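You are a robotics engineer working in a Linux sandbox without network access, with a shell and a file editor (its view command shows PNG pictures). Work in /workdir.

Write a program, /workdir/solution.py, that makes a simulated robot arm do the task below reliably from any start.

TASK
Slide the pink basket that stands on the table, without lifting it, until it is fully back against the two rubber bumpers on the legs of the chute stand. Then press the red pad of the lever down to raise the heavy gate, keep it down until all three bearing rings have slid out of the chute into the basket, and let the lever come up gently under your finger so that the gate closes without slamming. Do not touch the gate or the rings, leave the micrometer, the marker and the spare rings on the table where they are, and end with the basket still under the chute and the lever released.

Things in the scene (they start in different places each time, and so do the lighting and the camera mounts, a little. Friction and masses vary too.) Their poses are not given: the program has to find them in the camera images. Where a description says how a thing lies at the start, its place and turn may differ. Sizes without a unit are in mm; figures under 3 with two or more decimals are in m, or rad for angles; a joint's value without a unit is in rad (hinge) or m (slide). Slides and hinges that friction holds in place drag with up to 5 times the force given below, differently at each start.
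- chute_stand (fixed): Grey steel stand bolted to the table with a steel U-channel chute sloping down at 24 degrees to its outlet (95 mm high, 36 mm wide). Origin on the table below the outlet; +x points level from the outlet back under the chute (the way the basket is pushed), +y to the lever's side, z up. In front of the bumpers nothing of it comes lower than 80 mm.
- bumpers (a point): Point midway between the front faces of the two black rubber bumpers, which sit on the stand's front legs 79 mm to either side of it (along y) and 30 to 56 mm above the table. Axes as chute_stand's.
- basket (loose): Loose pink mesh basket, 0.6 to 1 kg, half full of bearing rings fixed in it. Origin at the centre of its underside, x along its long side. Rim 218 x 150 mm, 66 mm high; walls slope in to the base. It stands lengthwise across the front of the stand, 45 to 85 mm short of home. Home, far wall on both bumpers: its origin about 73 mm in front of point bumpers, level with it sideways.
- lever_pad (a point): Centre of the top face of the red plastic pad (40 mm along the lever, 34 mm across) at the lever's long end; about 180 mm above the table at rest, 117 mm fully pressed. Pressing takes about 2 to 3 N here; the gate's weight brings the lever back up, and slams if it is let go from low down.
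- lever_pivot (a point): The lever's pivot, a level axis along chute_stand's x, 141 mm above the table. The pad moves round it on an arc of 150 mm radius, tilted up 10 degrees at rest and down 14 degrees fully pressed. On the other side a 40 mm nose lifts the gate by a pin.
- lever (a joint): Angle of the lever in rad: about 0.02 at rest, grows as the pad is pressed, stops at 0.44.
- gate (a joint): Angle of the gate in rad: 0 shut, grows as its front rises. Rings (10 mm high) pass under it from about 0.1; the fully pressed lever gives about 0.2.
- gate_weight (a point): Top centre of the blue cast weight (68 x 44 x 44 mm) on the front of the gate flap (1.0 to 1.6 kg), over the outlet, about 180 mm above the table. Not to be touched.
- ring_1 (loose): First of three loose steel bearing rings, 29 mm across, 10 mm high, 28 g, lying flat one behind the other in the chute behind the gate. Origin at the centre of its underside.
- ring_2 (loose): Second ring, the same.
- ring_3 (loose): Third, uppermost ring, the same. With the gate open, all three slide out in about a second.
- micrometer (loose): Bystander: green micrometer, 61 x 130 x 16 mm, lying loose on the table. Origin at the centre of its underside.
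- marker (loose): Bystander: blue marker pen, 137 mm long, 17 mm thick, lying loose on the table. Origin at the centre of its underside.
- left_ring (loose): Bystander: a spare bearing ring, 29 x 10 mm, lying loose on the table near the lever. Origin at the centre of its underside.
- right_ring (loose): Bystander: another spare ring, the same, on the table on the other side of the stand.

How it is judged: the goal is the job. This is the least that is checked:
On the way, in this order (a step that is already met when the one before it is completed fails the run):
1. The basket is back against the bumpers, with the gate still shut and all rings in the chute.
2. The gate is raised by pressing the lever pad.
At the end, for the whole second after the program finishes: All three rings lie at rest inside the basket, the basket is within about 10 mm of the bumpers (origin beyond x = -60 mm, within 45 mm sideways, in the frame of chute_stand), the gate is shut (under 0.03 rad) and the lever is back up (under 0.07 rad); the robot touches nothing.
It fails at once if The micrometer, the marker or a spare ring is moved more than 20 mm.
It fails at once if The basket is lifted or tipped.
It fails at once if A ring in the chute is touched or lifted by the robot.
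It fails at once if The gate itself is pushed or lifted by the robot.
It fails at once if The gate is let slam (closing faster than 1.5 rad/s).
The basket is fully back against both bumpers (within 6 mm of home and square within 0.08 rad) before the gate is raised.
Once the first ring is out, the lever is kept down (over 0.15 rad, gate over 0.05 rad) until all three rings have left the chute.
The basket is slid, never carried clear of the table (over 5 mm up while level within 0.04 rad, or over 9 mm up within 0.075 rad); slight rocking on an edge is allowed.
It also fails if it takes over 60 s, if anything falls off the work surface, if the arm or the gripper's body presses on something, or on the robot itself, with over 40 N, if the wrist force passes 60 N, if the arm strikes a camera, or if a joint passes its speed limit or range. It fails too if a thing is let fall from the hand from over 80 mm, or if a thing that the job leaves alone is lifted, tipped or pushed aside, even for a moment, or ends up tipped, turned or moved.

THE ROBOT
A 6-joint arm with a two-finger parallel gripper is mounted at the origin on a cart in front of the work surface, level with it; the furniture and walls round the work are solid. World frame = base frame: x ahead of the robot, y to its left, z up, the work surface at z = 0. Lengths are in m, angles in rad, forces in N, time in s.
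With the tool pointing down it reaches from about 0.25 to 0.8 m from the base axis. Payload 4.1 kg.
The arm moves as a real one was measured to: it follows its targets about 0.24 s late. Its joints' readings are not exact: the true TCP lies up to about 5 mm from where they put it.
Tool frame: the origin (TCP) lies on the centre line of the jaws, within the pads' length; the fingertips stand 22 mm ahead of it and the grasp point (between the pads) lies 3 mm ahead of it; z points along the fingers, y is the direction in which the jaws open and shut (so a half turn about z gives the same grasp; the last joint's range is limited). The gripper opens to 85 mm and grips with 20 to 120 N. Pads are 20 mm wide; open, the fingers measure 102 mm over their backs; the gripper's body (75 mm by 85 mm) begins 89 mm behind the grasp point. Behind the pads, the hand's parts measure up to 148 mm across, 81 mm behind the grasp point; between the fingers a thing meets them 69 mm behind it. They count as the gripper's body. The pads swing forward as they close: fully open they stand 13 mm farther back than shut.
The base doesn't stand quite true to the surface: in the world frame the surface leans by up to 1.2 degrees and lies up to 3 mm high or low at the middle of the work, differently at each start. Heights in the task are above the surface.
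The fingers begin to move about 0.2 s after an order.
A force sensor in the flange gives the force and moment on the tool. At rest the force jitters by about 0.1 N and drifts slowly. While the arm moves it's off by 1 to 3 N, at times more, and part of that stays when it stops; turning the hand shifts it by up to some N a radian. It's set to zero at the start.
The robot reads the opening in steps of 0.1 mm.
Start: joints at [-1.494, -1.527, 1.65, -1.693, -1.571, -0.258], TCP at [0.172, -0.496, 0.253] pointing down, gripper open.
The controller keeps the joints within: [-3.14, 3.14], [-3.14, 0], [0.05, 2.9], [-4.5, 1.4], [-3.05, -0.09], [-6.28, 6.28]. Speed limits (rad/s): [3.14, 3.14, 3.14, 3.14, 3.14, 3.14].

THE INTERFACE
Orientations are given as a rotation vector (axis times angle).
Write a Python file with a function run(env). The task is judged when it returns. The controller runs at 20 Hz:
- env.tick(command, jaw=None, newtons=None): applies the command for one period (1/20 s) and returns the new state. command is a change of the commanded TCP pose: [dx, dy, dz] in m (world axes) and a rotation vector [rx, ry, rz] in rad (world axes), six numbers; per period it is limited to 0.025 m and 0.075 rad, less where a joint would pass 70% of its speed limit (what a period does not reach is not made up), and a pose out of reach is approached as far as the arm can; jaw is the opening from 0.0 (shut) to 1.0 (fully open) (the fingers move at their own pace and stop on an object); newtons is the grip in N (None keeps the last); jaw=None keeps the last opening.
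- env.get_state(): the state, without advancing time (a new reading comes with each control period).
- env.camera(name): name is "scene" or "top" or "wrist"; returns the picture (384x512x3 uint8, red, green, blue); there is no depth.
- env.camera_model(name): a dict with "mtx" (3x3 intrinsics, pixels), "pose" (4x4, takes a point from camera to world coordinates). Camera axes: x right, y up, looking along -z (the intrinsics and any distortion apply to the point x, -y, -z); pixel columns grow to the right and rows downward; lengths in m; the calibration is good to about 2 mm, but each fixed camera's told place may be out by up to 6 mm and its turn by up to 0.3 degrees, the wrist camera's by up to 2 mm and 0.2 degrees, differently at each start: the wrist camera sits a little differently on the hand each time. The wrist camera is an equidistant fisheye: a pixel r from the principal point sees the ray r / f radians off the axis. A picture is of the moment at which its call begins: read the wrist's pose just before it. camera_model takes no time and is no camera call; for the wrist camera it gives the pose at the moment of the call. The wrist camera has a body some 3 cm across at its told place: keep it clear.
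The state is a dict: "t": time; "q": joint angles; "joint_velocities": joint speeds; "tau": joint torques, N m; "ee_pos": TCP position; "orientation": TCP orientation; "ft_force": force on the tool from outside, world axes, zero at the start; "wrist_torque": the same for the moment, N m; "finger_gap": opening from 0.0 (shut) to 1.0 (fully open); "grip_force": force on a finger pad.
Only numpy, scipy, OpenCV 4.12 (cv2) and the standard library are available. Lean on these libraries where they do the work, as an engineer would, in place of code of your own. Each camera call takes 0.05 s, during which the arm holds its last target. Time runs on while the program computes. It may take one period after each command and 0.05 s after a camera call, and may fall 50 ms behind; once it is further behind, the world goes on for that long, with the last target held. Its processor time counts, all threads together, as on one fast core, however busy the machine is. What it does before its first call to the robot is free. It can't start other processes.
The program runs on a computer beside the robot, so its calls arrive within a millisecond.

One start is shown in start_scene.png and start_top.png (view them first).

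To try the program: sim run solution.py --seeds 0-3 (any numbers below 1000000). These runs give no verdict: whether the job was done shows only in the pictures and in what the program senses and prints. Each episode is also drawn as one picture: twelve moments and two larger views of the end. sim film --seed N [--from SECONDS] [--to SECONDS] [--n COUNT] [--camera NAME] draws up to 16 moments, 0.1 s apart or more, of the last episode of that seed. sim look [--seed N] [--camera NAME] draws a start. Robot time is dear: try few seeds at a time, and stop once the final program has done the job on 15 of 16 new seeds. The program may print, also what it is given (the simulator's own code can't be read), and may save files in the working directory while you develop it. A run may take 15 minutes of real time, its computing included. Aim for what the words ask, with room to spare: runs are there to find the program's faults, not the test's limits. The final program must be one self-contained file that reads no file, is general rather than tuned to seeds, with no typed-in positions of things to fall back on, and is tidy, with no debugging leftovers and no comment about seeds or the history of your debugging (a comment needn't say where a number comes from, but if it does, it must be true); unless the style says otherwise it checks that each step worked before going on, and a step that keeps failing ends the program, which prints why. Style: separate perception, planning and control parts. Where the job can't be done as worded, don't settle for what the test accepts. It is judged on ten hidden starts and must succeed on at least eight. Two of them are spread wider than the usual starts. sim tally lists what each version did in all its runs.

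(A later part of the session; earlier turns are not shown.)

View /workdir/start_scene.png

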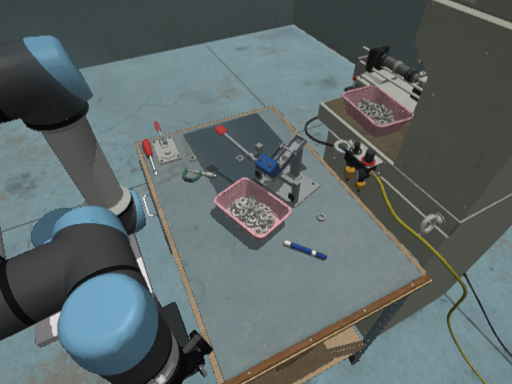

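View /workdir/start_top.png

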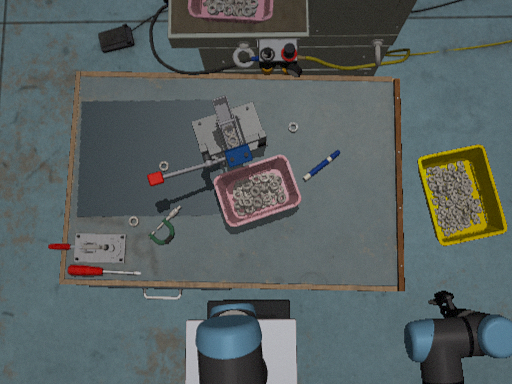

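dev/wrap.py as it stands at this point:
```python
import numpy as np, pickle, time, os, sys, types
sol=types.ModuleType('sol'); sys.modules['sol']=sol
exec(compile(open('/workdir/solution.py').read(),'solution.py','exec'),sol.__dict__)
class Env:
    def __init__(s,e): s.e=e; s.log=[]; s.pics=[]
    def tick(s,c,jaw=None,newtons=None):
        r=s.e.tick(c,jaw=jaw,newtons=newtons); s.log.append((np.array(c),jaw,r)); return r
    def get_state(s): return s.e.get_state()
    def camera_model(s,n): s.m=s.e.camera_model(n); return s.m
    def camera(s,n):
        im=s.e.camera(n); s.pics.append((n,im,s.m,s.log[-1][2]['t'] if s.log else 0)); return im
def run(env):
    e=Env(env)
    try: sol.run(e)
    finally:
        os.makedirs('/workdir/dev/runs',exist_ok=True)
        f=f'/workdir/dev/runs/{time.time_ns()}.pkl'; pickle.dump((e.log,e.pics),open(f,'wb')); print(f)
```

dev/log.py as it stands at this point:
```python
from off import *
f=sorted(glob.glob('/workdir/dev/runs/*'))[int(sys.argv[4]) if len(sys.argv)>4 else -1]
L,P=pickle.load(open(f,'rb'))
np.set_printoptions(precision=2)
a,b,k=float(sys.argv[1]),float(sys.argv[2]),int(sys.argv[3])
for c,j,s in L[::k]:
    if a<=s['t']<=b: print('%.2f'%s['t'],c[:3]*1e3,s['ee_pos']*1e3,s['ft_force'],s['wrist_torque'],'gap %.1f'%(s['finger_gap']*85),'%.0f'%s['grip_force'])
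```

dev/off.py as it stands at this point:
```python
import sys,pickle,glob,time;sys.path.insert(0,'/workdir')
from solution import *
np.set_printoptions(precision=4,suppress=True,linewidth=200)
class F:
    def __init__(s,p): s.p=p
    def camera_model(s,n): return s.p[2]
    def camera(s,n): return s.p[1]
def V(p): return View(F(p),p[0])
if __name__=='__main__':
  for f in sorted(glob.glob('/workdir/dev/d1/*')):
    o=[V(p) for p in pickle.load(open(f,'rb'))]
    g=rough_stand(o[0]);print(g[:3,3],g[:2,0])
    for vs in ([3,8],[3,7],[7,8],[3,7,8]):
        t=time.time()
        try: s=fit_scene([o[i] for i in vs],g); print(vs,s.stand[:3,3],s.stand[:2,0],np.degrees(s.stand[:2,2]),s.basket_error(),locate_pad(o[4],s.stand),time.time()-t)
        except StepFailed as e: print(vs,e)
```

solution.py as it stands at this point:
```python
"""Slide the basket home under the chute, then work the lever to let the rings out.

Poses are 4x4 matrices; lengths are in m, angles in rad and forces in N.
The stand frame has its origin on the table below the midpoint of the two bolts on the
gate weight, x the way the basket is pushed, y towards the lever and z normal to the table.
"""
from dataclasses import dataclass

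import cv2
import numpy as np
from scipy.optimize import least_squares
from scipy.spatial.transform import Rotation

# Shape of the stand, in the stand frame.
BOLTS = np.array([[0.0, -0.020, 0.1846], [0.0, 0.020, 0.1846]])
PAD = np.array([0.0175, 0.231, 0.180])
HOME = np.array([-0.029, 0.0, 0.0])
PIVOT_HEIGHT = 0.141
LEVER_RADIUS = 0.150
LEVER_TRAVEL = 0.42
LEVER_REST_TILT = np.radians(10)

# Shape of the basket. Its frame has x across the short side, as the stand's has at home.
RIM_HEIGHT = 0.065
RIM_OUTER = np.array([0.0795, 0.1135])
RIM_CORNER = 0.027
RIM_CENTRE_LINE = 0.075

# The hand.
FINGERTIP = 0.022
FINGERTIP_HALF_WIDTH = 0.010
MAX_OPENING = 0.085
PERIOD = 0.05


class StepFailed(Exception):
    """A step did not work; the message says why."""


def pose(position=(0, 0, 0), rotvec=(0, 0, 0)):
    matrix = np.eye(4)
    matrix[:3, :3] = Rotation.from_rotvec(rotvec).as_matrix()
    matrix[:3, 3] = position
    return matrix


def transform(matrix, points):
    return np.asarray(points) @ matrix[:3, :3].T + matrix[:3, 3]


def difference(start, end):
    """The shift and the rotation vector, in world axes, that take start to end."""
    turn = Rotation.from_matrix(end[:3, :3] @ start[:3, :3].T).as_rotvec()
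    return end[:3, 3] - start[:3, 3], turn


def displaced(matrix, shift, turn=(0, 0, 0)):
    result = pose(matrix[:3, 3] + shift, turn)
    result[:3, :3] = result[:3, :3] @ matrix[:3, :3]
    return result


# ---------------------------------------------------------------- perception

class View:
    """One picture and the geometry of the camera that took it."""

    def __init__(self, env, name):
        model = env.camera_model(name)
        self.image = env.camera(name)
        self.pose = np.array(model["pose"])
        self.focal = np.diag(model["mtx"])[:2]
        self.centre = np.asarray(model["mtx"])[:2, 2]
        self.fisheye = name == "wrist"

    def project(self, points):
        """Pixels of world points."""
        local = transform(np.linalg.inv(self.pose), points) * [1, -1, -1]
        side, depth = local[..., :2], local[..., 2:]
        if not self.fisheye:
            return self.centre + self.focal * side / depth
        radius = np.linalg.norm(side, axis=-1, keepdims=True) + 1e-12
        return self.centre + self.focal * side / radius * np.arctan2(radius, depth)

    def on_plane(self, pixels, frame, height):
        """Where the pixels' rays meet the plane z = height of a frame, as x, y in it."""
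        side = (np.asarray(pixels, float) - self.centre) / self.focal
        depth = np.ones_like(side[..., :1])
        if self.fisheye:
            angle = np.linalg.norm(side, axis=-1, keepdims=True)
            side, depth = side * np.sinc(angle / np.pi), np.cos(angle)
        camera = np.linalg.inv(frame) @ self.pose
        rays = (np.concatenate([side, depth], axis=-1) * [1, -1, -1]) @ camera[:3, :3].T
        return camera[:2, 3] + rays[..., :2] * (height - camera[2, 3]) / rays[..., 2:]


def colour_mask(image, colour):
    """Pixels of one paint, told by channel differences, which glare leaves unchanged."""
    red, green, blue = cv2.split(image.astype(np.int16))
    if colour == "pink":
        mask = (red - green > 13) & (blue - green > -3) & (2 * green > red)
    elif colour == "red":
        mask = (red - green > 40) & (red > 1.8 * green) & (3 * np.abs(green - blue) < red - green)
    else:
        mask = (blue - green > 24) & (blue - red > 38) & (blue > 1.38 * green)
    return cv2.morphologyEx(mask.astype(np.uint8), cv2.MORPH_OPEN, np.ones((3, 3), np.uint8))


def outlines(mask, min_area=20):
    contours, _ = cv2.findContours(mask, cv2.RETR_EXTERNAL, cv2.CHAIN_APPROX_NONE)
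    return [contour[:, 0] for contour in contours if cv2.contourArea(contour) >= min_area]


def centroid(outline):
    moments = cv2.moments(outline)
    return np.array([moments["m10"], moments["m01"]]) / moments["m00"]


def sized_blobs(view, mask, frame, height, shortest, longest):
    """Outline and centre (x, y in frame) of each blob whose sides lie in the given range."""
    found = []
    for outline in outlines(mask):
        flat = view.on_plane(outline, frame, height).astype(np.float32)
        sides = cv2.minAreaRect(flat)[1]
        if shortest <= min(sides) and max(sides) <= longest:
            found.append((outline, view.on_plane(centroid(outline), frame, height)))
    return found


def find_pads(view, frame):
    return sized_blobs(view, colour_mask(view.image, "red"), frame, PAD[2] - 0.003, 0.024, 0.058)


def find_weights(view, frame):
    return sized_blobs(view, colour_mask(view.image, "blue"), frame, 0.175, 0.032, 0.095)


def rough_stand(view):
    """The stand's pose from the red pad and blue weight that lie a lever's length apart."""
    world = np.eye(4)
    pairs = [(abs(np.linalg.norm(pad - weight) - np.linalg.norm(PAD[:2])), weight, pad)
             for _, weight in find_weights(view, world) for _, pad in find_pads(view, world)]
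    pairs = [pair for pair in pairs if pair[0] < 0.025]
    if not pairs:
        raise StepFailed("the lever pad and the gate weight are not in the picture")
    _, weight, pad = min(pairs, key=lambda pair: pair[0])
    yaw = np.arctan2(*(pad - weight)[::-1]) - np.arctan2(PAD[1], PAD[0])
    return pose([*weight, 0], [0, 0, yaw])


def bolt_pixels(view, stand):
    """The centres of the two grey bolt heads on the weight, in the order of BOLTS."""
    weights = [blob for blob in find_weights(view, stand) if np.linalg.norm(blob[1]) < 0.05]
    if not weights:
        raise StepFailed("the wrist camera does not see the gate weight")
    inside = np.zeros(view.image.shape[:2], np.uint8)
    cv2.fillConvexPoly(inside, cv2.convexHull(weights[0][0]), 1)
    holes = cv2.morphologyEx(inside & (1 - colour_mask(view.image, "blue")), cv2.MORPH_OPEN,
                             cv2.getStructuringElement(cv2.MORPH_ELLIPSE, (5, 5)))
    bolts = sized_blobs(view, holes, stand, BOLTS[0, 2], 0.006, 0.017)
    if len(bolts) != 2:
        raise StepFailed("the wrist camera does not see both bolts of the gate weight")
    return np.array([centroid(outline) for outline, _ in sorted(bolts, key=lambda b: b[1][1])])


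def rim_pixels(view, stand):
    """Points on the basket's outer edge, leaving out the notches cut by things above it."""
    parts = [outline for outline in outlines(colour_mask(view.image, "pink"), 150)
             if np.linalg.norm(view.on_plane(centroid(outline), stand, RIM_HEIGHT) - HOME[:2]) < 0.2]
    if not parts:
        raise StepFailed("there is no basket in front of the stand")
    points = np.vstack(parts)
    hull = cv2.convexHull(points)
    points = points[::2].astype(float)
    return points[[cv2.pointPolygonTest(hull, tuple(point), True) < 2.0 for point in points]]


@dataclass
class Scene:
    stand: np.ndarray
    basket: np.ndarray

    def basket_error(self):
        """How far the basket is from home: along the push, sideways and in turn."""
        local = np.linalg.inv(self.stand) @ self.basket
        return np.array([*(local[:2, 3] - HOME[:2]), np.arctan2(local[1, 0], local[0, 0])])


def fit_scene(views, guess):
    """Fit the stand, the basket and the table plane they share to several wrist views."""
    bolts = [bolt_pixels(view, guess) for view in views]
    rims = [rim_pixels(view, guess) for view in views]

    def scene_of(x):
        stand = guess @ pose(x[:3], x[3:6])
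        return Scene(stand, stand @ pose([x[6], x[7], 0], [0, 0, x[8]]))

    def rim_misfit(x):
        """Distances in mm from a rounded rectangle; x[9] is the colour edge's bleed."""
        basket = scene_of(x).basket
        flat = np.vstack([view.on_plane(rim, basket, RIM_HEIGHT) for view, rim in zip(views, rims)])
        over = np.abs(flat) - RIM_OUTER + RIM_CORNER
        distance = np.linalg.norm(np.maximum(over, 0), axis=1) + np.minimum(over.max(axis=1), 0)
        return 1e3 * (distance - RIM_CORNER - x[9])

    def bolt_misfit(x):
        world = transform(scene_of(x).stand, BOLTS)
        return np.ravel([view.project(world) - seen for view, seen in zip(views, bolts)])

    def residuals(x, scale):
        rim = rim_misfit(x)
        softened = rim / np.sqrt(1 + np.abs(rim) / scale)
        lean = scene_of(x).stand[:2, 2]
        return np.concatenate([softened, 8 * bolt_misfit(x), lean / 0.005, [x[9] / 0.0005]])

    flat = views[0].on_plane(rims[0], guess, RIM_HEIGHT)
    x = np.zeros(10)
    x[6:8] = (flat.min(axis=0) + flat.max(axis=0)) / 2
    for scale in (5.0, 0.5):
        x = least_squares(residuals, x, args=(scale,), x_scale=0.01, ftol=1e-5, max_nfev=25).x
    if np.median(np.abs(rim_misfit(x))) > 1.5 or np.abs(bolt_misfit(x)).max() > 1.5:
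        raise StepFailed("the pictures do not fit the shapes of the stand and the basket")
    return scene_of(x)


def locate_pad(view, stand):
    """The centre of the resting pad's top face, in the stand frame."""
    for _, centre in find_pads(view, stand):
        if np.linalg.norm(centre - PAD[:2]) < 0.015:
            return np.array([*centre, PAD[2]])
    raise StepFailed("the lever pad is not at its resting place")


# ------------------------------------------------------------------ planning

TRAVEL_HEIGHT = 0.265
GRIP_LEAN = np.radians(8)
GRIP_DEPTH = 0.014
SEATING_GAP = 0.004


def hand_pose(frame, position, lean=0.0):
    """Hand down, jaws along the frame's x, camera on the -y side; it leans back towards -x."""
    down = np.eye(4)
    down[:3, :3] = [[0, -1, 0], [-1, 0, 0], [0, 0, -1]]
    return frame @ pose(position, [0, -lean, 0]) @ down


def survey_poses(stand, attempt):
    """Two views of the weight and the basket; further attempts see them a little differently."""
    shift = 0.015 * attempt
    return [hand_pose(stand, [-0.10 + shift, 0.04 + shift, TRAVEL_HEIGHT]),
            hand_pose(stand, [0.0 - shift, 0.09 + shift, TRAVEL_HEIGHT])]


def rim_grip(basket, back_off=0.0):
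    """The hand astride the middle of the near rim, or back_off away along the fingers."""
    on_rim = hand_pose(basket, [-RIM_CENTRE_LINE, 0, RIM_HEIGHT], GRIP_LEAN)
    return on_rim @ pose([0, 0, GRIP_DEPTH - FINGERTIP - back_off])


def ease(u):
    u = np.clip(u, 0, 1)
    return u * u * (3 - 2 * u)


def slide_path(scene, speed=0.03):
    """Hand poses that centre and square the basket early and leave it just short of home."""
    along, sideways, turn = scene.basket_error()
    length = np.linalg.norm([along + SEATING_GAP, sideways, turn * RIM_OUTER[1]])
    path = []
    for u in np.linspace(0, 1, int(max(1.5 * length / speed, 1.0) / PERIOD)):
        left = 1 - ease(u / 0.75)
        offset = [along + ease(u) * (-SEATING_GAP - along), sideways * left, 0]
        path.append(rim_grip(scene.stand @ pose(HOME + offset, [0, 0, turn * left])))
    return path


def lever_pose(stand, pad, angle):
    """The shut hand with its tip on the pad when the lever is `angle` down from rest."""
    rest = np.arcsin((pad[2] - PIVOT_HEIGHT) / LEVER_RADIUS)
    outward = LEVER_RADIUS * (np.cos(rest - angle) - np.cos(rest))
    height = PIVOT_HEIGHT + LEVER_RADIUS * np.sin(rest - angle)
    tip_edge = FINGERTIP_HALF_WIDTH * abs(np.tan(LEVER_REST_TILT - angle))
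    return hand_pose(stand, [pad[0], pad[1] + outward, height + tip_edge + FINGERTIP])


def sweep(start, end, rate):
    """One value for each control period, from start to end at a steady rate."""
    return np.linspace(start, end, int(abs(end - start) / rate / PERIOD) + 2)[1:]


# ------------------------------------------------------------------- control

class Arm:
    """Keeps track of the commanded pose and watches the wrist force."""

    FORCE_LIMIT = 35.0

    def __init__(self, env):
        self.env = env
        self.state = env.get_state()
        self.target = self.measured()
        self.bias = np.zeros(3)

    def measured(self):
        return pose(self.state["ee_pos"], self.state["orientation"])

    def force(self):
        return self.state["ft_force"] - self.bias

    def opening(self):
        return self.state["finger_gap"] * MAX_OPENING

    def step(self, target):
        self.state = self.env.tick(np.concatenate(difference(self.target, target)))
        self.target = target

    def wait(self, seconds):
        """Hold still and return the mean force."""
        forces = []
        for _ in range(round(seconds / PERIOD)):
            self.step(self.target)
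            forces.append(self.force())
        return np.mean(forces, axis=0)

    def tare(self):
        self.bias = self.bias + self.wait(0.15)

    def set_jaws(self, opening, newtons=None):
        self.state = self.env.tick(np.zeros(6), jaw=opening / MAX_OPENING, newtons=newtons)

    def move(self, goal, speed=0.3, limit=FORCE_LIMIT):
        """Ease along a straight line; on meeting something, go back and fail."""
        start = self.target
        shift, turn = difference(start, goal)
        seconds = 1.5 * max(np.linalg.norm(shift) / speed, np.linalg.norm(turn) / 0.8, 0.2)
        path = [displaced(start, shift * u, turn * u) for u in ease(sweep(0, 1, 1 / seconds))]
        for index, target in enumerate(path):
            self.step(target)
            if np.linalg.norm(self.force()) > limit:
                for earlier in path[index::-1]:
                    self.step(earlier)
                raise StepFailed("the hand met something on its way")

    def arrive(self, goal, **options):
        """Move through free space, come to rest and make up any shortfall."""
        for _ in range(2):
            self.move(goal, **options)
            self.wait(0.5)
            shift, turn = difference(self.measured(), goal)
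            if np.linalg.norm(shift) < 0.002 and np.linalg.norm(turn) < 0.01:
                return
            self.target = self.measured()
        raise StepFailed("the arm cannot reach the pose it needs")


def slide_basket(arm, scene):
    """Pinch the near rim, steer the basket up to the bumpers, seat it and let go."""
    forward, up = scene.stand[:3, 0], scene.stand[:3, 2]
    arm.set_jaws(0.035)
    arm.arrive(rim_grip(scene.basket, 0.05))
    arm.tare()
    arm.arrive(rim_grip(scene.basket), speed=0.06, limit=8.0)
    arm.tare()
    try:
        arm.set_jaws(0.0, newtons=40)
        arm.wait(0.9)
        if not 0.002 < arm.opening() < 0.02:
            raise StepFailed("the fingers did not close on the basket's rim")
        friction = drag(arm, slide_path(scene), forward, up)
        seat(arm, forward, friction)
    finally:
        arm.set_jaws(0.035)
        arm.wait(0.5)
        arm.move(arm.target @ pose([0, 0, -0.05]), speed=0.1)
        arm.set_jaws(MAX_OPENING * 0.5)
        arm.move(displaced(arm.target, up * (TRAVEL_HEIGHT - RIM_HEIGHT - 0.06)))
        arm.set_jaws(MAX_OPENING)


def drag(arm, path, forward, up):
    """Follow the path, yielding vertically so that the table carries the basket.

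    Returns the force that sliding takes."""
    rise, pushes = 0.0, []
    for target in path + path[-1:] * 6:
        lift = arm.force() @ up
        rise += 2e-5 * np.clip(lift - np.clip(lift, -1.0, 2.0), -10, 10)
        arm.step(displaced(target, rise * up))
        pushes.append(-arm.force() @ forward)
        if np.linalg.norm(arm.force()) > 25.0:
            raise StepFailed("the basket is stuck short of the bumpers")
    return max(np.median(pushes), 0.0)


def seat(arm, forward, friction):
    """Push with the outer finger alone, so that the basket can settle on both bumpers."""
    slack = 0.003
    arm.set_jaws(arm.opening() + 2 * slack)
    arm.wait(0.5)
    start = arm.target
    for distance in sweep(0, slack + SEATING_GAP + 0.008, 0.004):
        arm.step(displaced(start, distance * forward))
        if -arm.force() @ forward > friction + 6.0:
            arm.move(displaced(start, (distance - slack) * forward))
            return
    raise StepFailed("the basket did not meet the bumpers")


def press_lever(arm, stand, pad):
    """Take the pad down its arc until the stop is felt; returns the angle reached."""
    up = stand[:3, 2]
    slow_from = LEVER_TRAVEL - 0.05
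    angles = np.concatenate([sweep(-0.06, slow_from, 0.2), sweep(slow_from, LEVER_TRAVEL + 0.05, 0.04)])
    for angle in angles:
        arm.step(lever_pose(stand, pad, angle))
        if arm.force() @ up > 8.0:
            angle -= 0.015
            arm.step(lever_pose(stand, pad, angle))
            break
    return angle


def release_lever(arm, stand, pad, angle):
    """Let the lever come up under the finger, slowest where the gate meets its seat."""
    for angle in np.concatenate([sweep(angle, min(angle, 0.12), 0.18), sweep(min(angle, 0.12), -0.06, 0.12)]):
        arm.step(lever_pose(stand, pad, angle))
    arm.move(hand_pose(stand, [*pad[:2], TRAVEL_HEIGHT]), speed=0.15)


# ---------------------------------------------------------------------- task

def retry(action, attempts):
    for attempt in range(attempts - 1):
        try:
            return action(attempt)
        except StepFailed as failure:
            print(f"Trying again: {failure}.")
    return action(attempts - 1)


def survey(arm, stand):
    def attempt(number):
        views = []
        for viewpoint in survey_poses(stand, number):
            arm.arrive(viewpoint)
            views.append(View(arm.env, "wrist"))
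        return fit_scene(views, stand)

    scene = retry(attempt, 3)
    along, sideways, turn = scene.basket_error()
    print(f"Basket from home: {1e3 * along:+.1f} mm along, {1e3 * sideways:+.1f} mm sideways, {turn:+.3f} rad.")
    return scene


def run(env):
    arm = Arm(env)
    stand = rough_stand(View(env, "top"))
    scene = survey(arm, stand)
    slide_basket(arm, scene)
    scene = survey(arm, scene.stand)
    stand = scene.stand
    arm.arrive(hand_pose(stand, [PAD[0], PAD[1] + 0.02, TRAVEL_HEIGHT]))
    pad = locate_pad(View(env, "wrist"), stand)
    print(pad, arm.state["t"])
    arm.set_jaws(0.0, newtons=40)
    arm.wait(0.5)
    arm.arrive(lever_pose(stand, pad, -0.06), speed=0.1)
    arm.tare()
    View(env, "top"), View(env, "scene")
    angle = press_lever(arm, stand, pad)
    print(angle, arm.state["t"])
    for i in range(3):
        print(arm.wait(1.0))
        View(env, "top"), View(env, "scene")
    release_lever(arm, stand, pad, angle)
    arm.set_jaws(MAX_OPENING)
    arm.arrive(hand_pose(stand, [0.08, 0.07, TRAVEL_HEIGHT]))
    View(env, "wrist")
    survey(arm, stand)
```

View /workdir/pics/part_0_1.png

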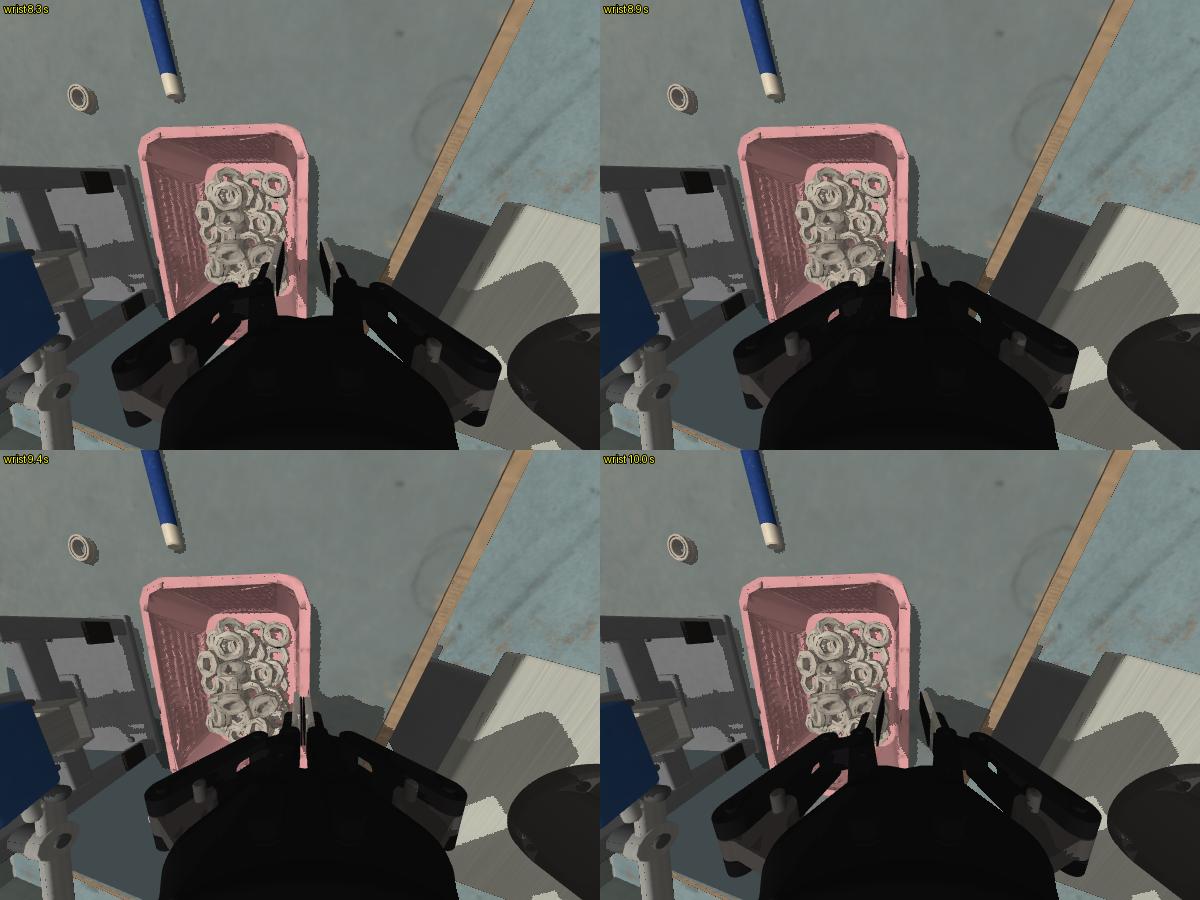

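```bash
cd /workdir; python3 - <<'E'
s=open('solution.py').read()
s=s.replace("GRIP_LEAN = np.radians(8)","GRIP_LEAN = np.radians(14)").replace("GRIP_DEPTH = 0.014","GRIP_DEPTH = 0.016")
s=s.replace("if not 0.002 < arm.opening() < 0.02:",'if not 0.0003 < arm.opening() < 0.012:')
s=s.replace("arm.set_jaws(0.035)","arm.set_jaws(0.03)")
open('solution.py','w').write(s)
E
sim run dev/wrap.py --seeds 1; python3 dev/log.py 8.5 19 3
```

```text
seed 1: ran (40.55 s)
  peaks (forces smoothed over 0.04 s; joint_speed as a share of its limit): {'wrist_N': 14.99, 'joint_speed': 0.28}
  printed:
    Basket from home: -79.8 mm along, -5.0 mm sideways, -0.056 rad.
    Basket from home: -2.2 mm along, +0.4 mm sideways, +0.000 rad.
    [0.01678604 0.23134935 0.18      ] 22.2
    0.413 28.05
    [-1.27304168 -0.40602146  2.88410581]
    [-0.53429075 -0.38846768  1.13273706]
    [-0.48881173 -0.28182282  1.14309384]
    Basket from home: -2.4 mm along, +0.3 mm sideways, -0.002 rad.
    /workdir/dev/runs/1799225194737017733.pkl
seed 1 drawn, picture: /workdir/pics/film_5_1.png
1 run
8.60 [0. 0. 0.] [354.22 -55.72  71.59] [-1.89 -0.12  0.79] [-0.13  0.4  -0.03] gap 30.0 0
8.75 [0. 0. 0.] [354.23 -55.71  71.57] [-1.69 -0.36  1.06] [-0.11  0.39 -0.03] gap 30.0 0
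8.90 [0. 0. 0.] [354.23 -55.71  71.56] [-1.69 -0.22  1.2 ] [-0.13  0.41 -0.03] gap 16.7 0
9.05 [0. 0. 0.] [354.49 -55.78  71.79] [ 0.01 -0.63  2.18] [-0.04 -0.22 -0.03] gap 0.5 21
9.20 [0. 0. 0.] [354.49 -55.78  71.79] [-0.18 -0.37  2.4 ] [-0.01 -0.2  -0.03] gap 0.5 21
9.35 [0. 0. 0.] [354.48 -55.78  71.79] [-0.14 -0.6   2.5 ] [-0.  -0.2 -0. ] gap 0.5 21
9.50 [0. 0. 0.] [354.49 -55.79  71.79] [-0.09 -0.29  2.48] [-0.01 -0.22 -0.02] gap 0.5 21
9.65 [ 0.04  0.01 -0.  ] [354.49 -55.78  71.8 ] [-0.04 -0.52  2.49] [-0.   -0.21 -0.01] gap 0.5 21
9.80 [0.25 0.09 0.01] [354.51 -55.77  71.79] [-2.4  -0.38  4.78] [0.1  0.22 0.03] gap 0.5 22
9.95 [0.45 0.16 0.1 ] [354.73 -55.75  71.76] [-5.69 -1.3   6.08] [-0.15  1.02  0.03] gap 0.5 22
10.10 [0.63 0.23 0.02] [355.5  -55.44  71.78] [-4.11 -1.72  2.32] [-0.39  0.94 -0.07] gap 0.5 22
10.25 [ 0.79  0.28 -0.  ] [356.82 -54.84  71.77] [-3.49 -1.8   0.38] [-0.39  0.89 -0.1 ] gap 0.5 22
10.40 [ 0.93  0.33 -0.  ] [358.71 -54.1   71.75] [-3.21 -1.37 -0.57] [-0.39  0.9  -0.1 ] gap 0.5 22
10.55 [ 1.06  0.38 -0.02] [361.07 -53.21  71.71] [-3.28 -1.38 -1.37] [-0.39  0.9  -0.1 ] gap 0.5 22
10.70 [ 1.16  0.42 -0.03] [363.89 -52.2   71.68] [-3.42 -1.42 -1.02] [-0.39  0.9  -0.1 ] gap 0.5 22
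10.85 [ 1.25  0.45 -0.03] [367.09 -51.07  71.64] [-3.62 -0.52 -0.59] [-0.36  0.9  -0.08] gap 0.5 22
11.00 [ 1.32  0.47 -0.01] [370.59 -49.83  71.56] [-3.35 -1.78 -0.74] [-0.38  0.9  -0.08] gap 0.5 22
11.15 [ 1.38  0.49 -0.02] [374.36 -48.48  71.51] [-3.15 -1.53 -1.34] [-0.37  0.9  -0.08] gap 0.5 22
11.30 [ 1.41  0.5  -0.02] [378.32 -47.05  71.45] [-3.59 -1.12 -1.04] [-0.36  0.91 -0.06] gap 0.5 22
11.45 [ 1.43  0.51 -0.03] [382.44 -45.59  71.38] [-3.09 -1.68 -0.99] [-0.36  0.9  -0.06] gap 0.5 22
11.60 [ 1.42  0.5  -0.01] [386.66 -44.11  71.32] [-3.87 -0.89 -0.91] [-0.37  0.91 -0.07] gap 0.5 22
11.75 [ 1.4   0.49 -0.03] [390.9  -42.59  71.24] [-3.17 -1.02 -0.82] [-0.35  0.91 -0.06] gap 0.5 22
11.90 [ 1.36  0.48 -0.01] [395.15 -41.1   71.18] [-3.39 -0.91  0.01] [-0.36  0.91 -0.06] gap 0.5 22
12.05 [ 1.31  0.46 -0.03] [399.32 -39.63  71.12] [-2.96 -1.5  -0.52] [-0.36  0.9  -0.05] gap 0.5 22
12.20 [ 1.23  0.43 -0.03] [403.36 -38.21  71.07] [-3.26 -0.58 -0.76] [-0.35  0.91 -0.04] gap 0.5 22
12.35 [ 1.14  0.39 -0.  ] [407.23 -36.85  70.99] [-2.92 -1.52 -0.72] [-0.35  0.91 -0.04] gap 0.5 22
12.50 [ 1.03  0.35 -0.  ] [410.87 -35.58  70.95] [-3.65 -0.67  0.2 ] [-0.34  0.92 -0.04] gap 0.5 22
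12.65 [ 0.89  0.31 -0.  ] [414.2  -34.42  70.89] [-3.35 -0.46  0.03] [-0.31  0.91 -0.02] gap 0.5 22
12.80 [ 0.74  0.25 -0.01] [417.19 -33.39  70.86] [-3.31 -0.91 -1.  ] [-0.3   0.91 -0.03] gap 0.5 22
12.95 [ 0.58  0.2  -0.03] [419.78 -32.49  70.82] [-3.05 -0.63 -0.51] [-0.31  0.91 -0.02] gap 0.5 22
13.10 [ 0.39  0.13 -0.01] [421.93 -31.75  70.78] [-3.34 -0.76 -0.7 ] [-0.3   0.91 -0.02] gap 0.5 22
13.25 [ 0.18  0.06 -0.  ] [423.6  -31.23  70.8 ] [-3.21 -0.56  0.6 ] [-0.29  0.93 -0.01] gap 0.5 22
13.40 [0. 0. 0.] [424.68 -30.87  70.78] [-3.42 -1.21  0.85] [-0.31  0.93 -0.01] gap 0.5 22
13.55 [0. 0. 0.] [425.18 -30.69  70.77] [-3.28 -0.79  0.85] [-0.31  0.93 -0.01] gap 0.5 22
13.70 [0. 0. 0.] [425.36 -30.64  70.77] [-3.54 -0.79  0.65] [-0.27  0.93 -0.  ] gap 0.5 22
13.85 [0. 0. 0.] [425.4  -30.61  70.76] [-3.49 -0.52  0.73] [-0.22  0.94  0.  ] gap 0.5 22
14.00 [0. 0. 0.] [425.59 -30.59  70.89] [-1.24 -0.03  0.39] [-0.14  0.4  -0.03] gap 6.6 0
14.15 [0. 0. 0.] [425.59 -30.59  70.89] [-1.27 -0.11  0.22] [-0.13  0.39 -0.02] gap 6.6 0
14.30 [ 0.19  0.06 -0.  ] [425.6  -30.59  70.89] [-1.31 -0.1   0.32] [-0.13  0.39 -0.03] gap 6.6 0
14.45 [ 0.19  0.06 -0.  ] [425.83 -30.5   70.88] [-2.05 -0.04  0.26] [-0.13  0.39 -0.02] gap 6.6 0
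14.60 [ 0.19  0.06 -0.  ] [426.27 -30.36  70.88] [-1.33  0.11  0.09] [-0.14  0.39 -0.01] gap 6.6 0
14.75 [ 0.19  0.06 -0.  ] [426.81 -30.18  70.89] [-1.19 -0.32  0.23] [-0.14  0.39 -0.02] gap 6.6 0
14.90 [ 0.19  0.06 -0.  ] [427.35 -29.99  70.87] [-1.49  0.16  0.24] [-0.13  0.39 -0.02] gap 6.6 0
15.05 [ 0.19  0.06 -0.  ] [427.78 -29.86  70.81] [-4.55 -0.63  1.96] [-0.31  1.06 -0.02] gap 6.6 1
15.20 [ 0.19  0.06 -0.  ] [428.34 -29.69  70.81] [-3.97 -1.46  1.53] [-0.35  1.02 -0.02] gap 6.6 1
15.35 [ 0.19  0.06 -0.  ] [428.89 -29.51  70.81] [-3.78 -1.27  1.63] [-0.35  1.03 -0.03] gap 6.6 1
15.50 [ 0.19  0.06 -0.  ] [429.45 -29.3   70.79] [-3.66 -1.47  1.31] [-0.34  1.02 -0.02] gap 6.6 1
15.65 [ 0.19  0.06 -0.  ] [430.01 -29.11  70.8 ] [-4.05 -1.4   1.05] [-0.34  1.02 -0.03] gap 6.6 1
15.80 [ 0.19  0.06 -0.  ] [430.58 -28.93  70.8 ] [-3.99 -1.18  0.88] [-0.34  1.03 -0.02] gap 6.6 1
15.95 [ 0.19  0.06 -0.  ] [431.13 -28.72  70.78] [-4.4  -1.31  1.23] [-0.35  1.04 -0.05] gap 6.6 1
16.10 [ 0.19  0.06 -0.  ] [431.59 -28.66  70.77] [-8.45 -2.58  4.85] [-0.61  2.02  0.01] gap 6.6 3
16.25 [-0.41 -0.14  0.  ] [431.9  -28.61  70.69] [-13.74  -3.54   8.59] [-0.83  3.26  0.05] gap 6.6 5
16.40 [-0.55 -0.19  0.  ] [431.84 -28.66  70.7 ] [-8.75 -3.64  3.49] [-0.93  2.21 -0.06] gap 6.6 3
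16.55 [0. 0. 0.] [431.18 -28.68  70.79] [-2.02 -0.04  0.4 ] [-0.13  0.39 -0.03] gap 6.6 0
16.70 [0. 0. 0.] [430.47 -28.92  70.86] [-2.04 -0.19  0.67] [-0.14  0.38 -0.03] gap 6.6 0
16.85 [0. 0. 0.] [430.17 -29.02  70.86] [-1.81 -0.2   0.68] [-0.14  0.4  -0.03] gap 27.3 0
17.00 [0. 0. 0.] [430.07 -29.06  70.86] [-1.67 -0.14  0.83] [-0.14  0.39 -0.02] gap 30.0 0
17.15 [-0.36 -0.13  1.54] [430.03 -29.06  70.89] [-1.4  -0.11  0.52] [-0.15  0.39 -0.03] gap 30.0 0
17.30 [-0.85 -0.31  3.68] [429.59 -29.18  72.51] [-1.31 -0.4  -0.14] [-0.13  0.38 -0.02] gap 30.0 0
17.45 [-1.04 -0.38  4.53] [428.16 -29.73  78.78] [-1.13  0.23  0.53] [-0.13  0.4  -0.02] gap 30.0 0
17.60 [-0.95 -0.34  4.1 ] [425.87 -30.68  89.33] [-1.19 -0.02  0.47] [-0.14  0.38 -0.01] gap 30.0 0
17.75 [-0.55 -0.2   2.39] [423.18 -31.74 101.42] [-1.25  0.28  0.75] [-0.13  0.38 -0.02] gap 30.0 0
17.90 [0. 0. 0.] [420.87 -32.57 111.57] [-0.77  0.13  0.43] [-0.13  0.39 -0.01] gap 30.0 0
18.05 [ 0.04 -0.02  8.78] [419.51 -32.94 117.58] [-0.86  0.1  -0.3 ] [-0.12  0.4  -0.02] gap 30.0 0
18.20 [ 0.07 -0.04 14.29] [419.15 -33.14 130.24] [-0.47 -0.34 -0.29] [-0.14  0.41 -0.01] gap 42.5 0
18.35 [ 0.07 -0.04 14.29] [419.94 -33.71 158.64] [-0.57  0.42 -0.12] [-0.13  0.4  -0.02] gap 42.5 0
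18.50 [ 0.04 -0.02  8.78] [420.85 -34.27 196.84] [-2.01  0.1   1.47] [-0.14  0.37 -0.02] gap 42.5 0
18.65 [0. 0. 0.] [420.91 -34.29 231.58] [-1.1  -0.09  0.65] [-0.13  0.35 -0.02] gap 42.5 0
18.80 [0.34 4.85 0.69] [420.26 -33.45 250.28] [-0.98 -0.55  0.85] [-0.18  0.41 -0.01] gap 42.5 0
18.95 [0.45 6.41 0.91] [420.1  -27.11 257.45] [-0.89 -1.07 -0.11] [-0.2   0.37 -0.02] gap 63.3 0
```

```bash
cd /workdir; python3 dev/log.py 22 35 3 | cut -d']' -f2,3,5; cat > dev/pics.py <<'E'
from off import *
f=sorted(glob.glob('/workdir/dev/runs/*'))[-1]
L,P=pickle.load(open(f,'rb'));print([(p[0],p[3]) for p in P])
W=[p for p in P if p[0]=='wrist']
o=[V(p) for p in P];s=fit_scene(o[1:3],rough_stand(o[0])).stand
def crop(p):
    c=V(p).project(transform(s,[.04,0,.12])).astype(int)
    return cv2.resize(p[1][c[1]-32:c[1]+32,c[0]-32:c[0]+32,::-1],(384,384),interpolation=cv2.INTER_CUBIC)
T=[crop(p) for p in P[6:14]]
cv2.imwrite('/tmp/a.png',np.vstack([np.hstack(T[0::2]),np.hstack(T[1::2]),np.hstack([W[i][1][...,::-1] for i in (2,5,6)])]))
E
python3 dev/pics.py
```

View /tmp/a.png

View /workdir/pics/film_5_1.png

```text
 [465.73 245.5  264.34] [ 0.68 -0.26 -0.05] gap 85.0 0
 [465.29 247.12 264.32] [ 0.23 -0.16  0.35] gap 85.0 0
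 [465.14 247.66 264.31] [0.08 0.17 0.25] gap 85.0 0
 [465.11 247.75 264.32] [ 0.25 -0.06  0.11] gap 71.7 0
 [465.11 247.78 264.32] [ 0.11 -0.17  0.2 ] gap 49.2 0
 [465.12 247.77 264.33] [ 0.38 -0.25  0.05] gap 26.9 0
 [465.24 247.49 263.67] [-0.15  0.3   0.9 ] gap 4.5 0
 [465.83 245.7  259.25] [-0.06  0.24  0.45] gap 0.0 0
 [467.02 241.98 250.08] [0.21 0.77 1.3 ] gap 0.0 0
 [468.54 237.07 238.08] [-0.3   1.    0.75] gap 0.0 0
 [469.96 232.19 226.17] [ 0.06 -0.07  0.52] gap 0.0 0
 [470.92 228.69 217.65] [ 0.    0.02 -0.02] gap 0.0 0
 [471.35 227.16 214.02] [0.21 0.12 0.28] gap 0.0 0
 [471.48 226.67 212.82] [-0.07  0.42 -0.03] gap 0.0 0
 [471.52 226.52 212.47] [-0.02  0.43  0.44] gap 0.0 0
 [471.54 226.48 212.35] [-0.18  0.5   0.39] gap 0.0 0
 [471.46 226.81 211.28] [-0.    0.3   0.24] gap 0.0 0
 [471.16 227.66 208.01] [ 0.7   0.79 -0.42] gap 0.0 0
 [470.82 228.69 203.91] [-0.11 -0.29  2.06] gap 0.0 1
 [470.44 229.71 199.4 ] [-1.01 -0.42  2.54] gap 0.0 1
 [470.08 230.64 194.73] [-0.9  -0.27  2.94] gap 0.0 1
 [469.76 231.44 189.99] [-1.41 -0.55  2.21] gap 0.0 1
 [469.48 232.12 185.23] [-1.55 -0.79  1.85] gap 0.0 1
 [469.28 232.66 180.48] [-1.67 -0.75  2.21] gap 0.0 1
 [469.21 233.14 175.95] [-0.85 -0.17  2.47] gap 0.0 1
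 [469.17 233.48 171.68] [0.55 0.6  3.28] gap 0.0 1
 [469.1  233.69 167.45] [0.54 0.18 2.52] gap -0.0 1
 [469.07 233.73 163.25] [ 0.55 -0.02  2.3 ] gap -0.0 1
 [469.08 233.61 159.02] [-0.43 -0.31  2.28] gap 0.0 1
 [469.11 233.41 154.83] [-0.77 -0.9   2.53] gap 0.0 1
 [469.18 233.13 150.95] [-0.94 -0.23  2.82] gap 0.0 1
 [469.21 232.92 148.69] [-0.96 -0.46  3.11] gap 0.0 1
 [469.26 232.77 147.41] [-0.6  -0.49  2.68] gap 0.0 1
 [469.28 232.67 146.43] [-0.82 -0.98  2.62] gap 0.0 1
 [469.32 232.57 145.55] [-0.89 -0.47  2.35] gap 0.0 1
 [469.35 232.46 144.7 ] [-0.82 -0.12  2.01] gap 0.0 1
 [469.38 232.32 143.86] [-0.96 -0.37  2.65] gap 0.0 1
 [469.41 232.22 143.03] [-1.23 -0.04  2.95] gap 0.0 1
 [469.45 232.09 142.22] [-1.24 -0.12  3.71] gap 0.0 2
 [469.6  232.06 141.82] [-4.46  0.12 12.71] gap 0.0 6
 [469.5  232.13 142.04] [-3.16  0.21  7.21] gap 0.0 3
 [469.42 232.15 142.26] [-1.16  0.08  3.05] gap 0.0 1
 [469.41 232.16 142.34] [-0.52  0.01  1.99] gap 0.0 1
 [469.41 232.16 142.39] [-0.77 -0.12  1.71] gap 0.0 1
 [469.41 232.15 142.4 ] [-0.7  -0.07  1.75] gap 0.0 1
 [469.41 232.17 142.42] [-0.39  0.1   1.66] gap 0.0 1
 [469.4  232.17 142.4 ] [-0.38 -0.08  1.86] gap 0.0 1
 [469.42 232.16 142.42] [-0.54 -0.26  1.33] gap 0.0 1
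 [469.4  232.18 142.41] [-0.49  0.01  1.59] gap 0.0 1
 [469.41 232.16 142.41] [-0.59  0.08  1.49] gap 0.0 1
 [469.41 232.16 142.41] [-0.45 -0.08  1.65] gap 0.0 1
 [469.4  232.17 142.41] [-0.25  0.19  1.41] gap 0.0 1
 [469.41 232.17 142.42] [-0.66 -0.01  1.69] gap 0.0 1
 [469.4  232.16 142.4 ] [-0.38 -0.05  1.71] gap 0.0 1
 [469.4  232.17 142.4 ] [-0.58  0.12  1.77] gap 0.0 1
 [469.4  232.17 142.41] [-0.24  0.09  1.96] gap 0.0 1
 [469.41 232.16 142.42] [-0.43  0.08  1.65] gap 0.0 1
 [469.41 232.17 142.41] [-0.53  0.12  1.52] gap 0.0 1
 [469.41 232.17 142.4 ] [-0.21 -0.11  1.75] gap 0.0 1
 [469.41 232.17 142.42] [-0.29  0.26  1.57] gap 0.0 1
 [469.35 232.2  142.72] [-0.82 -0.13  1.45] gap 0.0 1
 [469.28 232.5  144.84] [-0.99  0.28  1.27] gap 0.0 1
 [469.18 232.89 148.04] [-1.04  0.21  1.02] gap 0.0 1
 [469.1  233.23 151.59] [-0.69  0.64  0.94] gap 0.0 1
 [469.03 233.49 155.27] [-0.57  0.1   0.45] gap 0.0 1
 [469.   233.66 158.99] [-0.58 -0.28  1.25] gap 0.0 1
 [469.   233.74 162.71] [0.02 0.38 0.75] gap 0.0 1
 [469.05 233.69 166.47] [-0.21  0.11  1.12] gap -0.0 1
 [469.13 233.55 170.2 ] [0.11 0.05 1.61] gap -0.0 1
 [469.24 233.33 173.99] [0.74 0.25 1.45] gap -0.0 1
 [469.37 233.03 178.01] [0.02 0.7  1.64] gap -0.0 1
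 [469.55 232.64 182.07] [0.44 0.95 1.26] gap -0.0 1
 [469.71 232.23 185.45] [1.47 0.71 1.66] gap -0.0 1
 [469.85 231.83 188.39] [1.45 0.89 1.11] gap -0.0 1
 [470.01 231.37 191.2 ] [0.61 0.88 0.84] gap -0.0 1
 [470.19 230.91 193.96] [1.24 0.92 0.71] gap -0.0 1
 [470.37 230.38 196.7 ] [1.21 0.68 1.03] gap -0.0 1
 [470.56 229.81 199.42] [1.38 0.24 0.98] gap -0.0 1
 [470.79 229.2  202.15] [0.95 0.55 1.02] gap -0.0 1
 [471.01 228.56 204.83] [ 1.59 -0.23  1.1 ] gap -0.0 1
 [471.07 227.85 207.37] [ 0.58  0.19 -0.06] gap 0.0 0
 [471.31 227.13 210.04] [0.23 0.12 0.54] gap 0.0 0
 [471.36 226.85 215.06] [ 0.28 -0.56 -0.3 ] gap 0.0 0
 [471.39 227.3  227.76] [ 0.15 -0.53 -0.38] gap 0.0 0
[('top', 0), ('wrist', 3.4), ('wrist', 4.55), ('wrist', 19.65), ('wrist', 20.8), ('wrist', 22.2), ('top', 24.3), ('scene', 24.3), ('top', 29.05), ('scene', 29.05), ('top', 30.15), ('scene', 30.15), ('top', 31.25), ('scene', 31.25), ('wrist', 36.55), ('wrist', 38.05), ('wrist', 39.2)]
```

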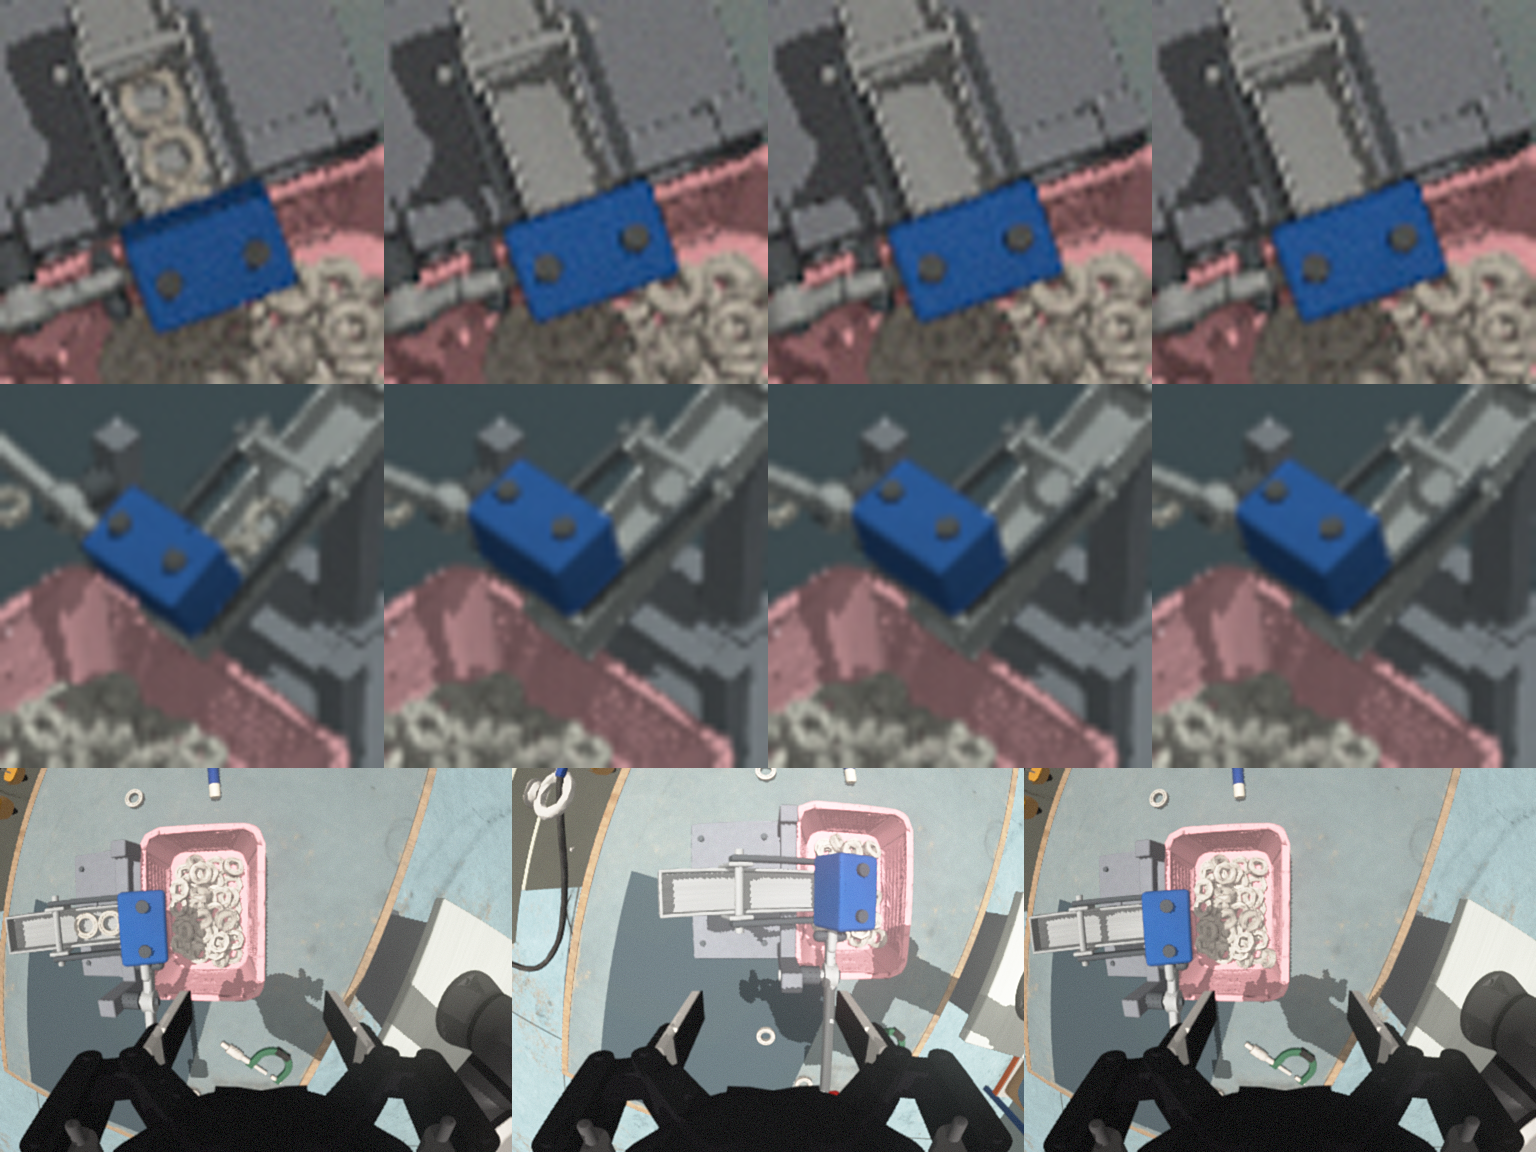

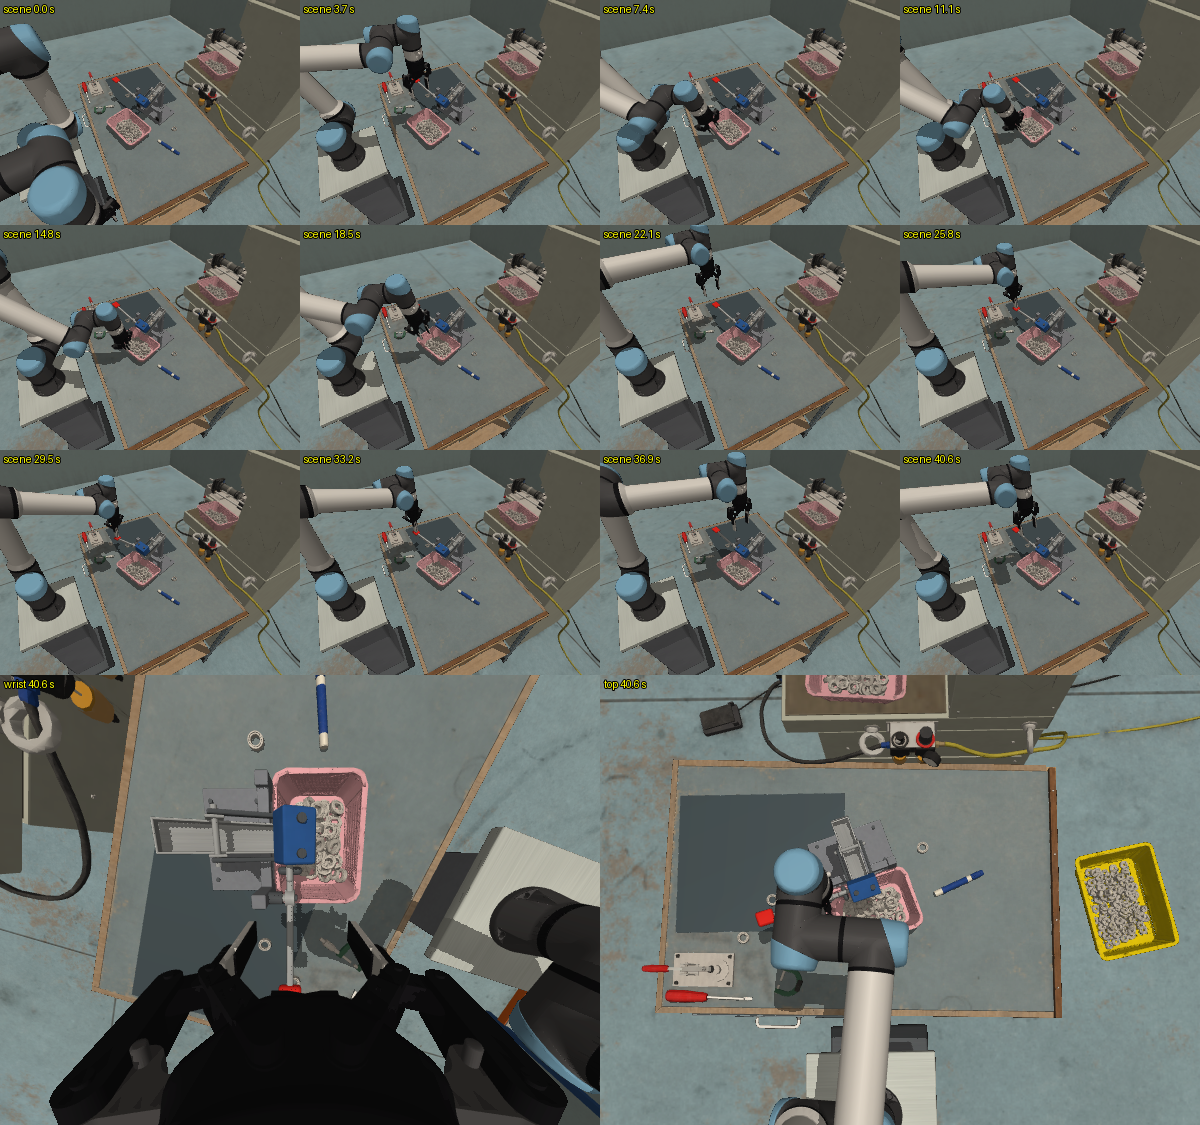

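```bash
cd /workdir; python3 - <<'E'
s=open('solution.py').read()
s=s.replace("HOME = np.array([-0.029","HOME = np.array([-0.031")
s=s.replace('if not 0.0003 < arm.opening() < 0.012:','if arm.state["grip_force"] < 5.0 or arm.opening() > 0.012:')
s=s.replace("for i in range(3):\n        print(arm.wait(1.0))\n        View(env, \"top\"), View(env, \"scene\")","for i in range(3):\n        View(env, \"top\"), View(env, \"scene\")\n        print(arm.wait(0.7))")
s=s.replace("    View(env, \"wrist\")\n    survey(arm, stand)\n","    View(env, \"wrist\")\n")
open('solution.py','w').write(s)
E
sim run dev/wrap.py --seeds 2,17,32,39 || sim run dev/wrap.py --seeds 15-18
```

```text
seed 2: ran (36.8 s)
  peaks (forces smoothed over 0.04 s; joint_speed as a share of its limit): {'wrist_N': 15.43, 'joint_speed': 0.35}
  printed:
    Basket from home: -46.9 mm along, +10.5 mm sideways, -0.082 rad.
    Basket from home: +1.8 mm along, +0.6 mm sideways, -0.000 rad.
    [0.01756651 0.23205838 0.18      ] 22.2
    0.407 27.9
    [ 0.24056787 -0.48641256  3.42181809]
    [ 0.7654816  -0.44407931  2.55789563]
    [ 0.78690144 -0.40851728  2.57263477]
    /workdir/dev/runs/1799225317224760803.pkl
seed 17: ran (36.75 s)
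  peaks (forces smoothed over 0.04 s; joint_speed as a share of its limit): {'wrist_N': 17.04, 'joint_speed': 0.34}
  printed:
    Basket from home: -60.8 mm along, +6.6 mm sideways, -0.074 rad.
    Basket from home: +2.0 mm along, +0.3 mm sideways, +0.004 rad.
    [0.01593326 0.23193399 0.18      ] 22.25
    0.40299999999999997 27.85
    [0.86480415 0.49126341 2.49397188]
    [1.10909479 0.56531111 2.04438977]
    [1.03181432 0.52091767 1.97642041]
    /workdir/dev/runs/1799225318912938020.pkl
seed 32: ran (37.95 s)
  peaks (forces smoothed over 0.04 s; joint_speed as a share of its limit): {'wrist_N': 14.94, 'joint_speed': 0.31}
  printed:
    Basket from home: -65.7 mm along, -16.9 mm sideways, -0.063 rad.
    Basket from home: +3.4 mm along, -0.3 mm sideways, +0.010 rad.
    [0.01575104 0.23135958 0.18      ] 22.9
    0.421 28.95
    [1.74205051 1.13479332 3.45229385]
    [2.08853493 1.11033766 2.89343463]
    [2.13870156 1.22574443 2.87863956]
    /workdir/dev/runs/1799225325482991159.pkl
seed 39: ran (37.7 s)
  peaks (forces smoothed over 0.04 s; joint_speed as a share of its limit): {'wrist_N': 16.53, 'joint_speed': 0.36}
  printed:
    Basket from home: -60.2 mm along, +24.8 mm sideways, -0.093 rad.
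    Basket from home: +2.6 mm along, +0.9 mm sideways, +0.008 rad.
    [0.01583262 0.23208153 0.18      ] 23.25
    0.40099999999999997 28.8
    [1.12135439 0.23335568 4.39240093]
    [1.60836675 0.27575877 3.51526639]
    [1.6410236  0.23243783 3.50303942]
    /workdir/dev/runs/1799225314034987131.pkl
seed 2 drawn, picture: /workdir/pics/film_9_2.png
seed 17 drawn, picture: /workdir/pics/film_9_17.png
seed 32 drawn, picture: /workdir/pics/film_9_32.png
seed 39 drawn, picture: /workdir/pics/film_9_39.png
4 run
```

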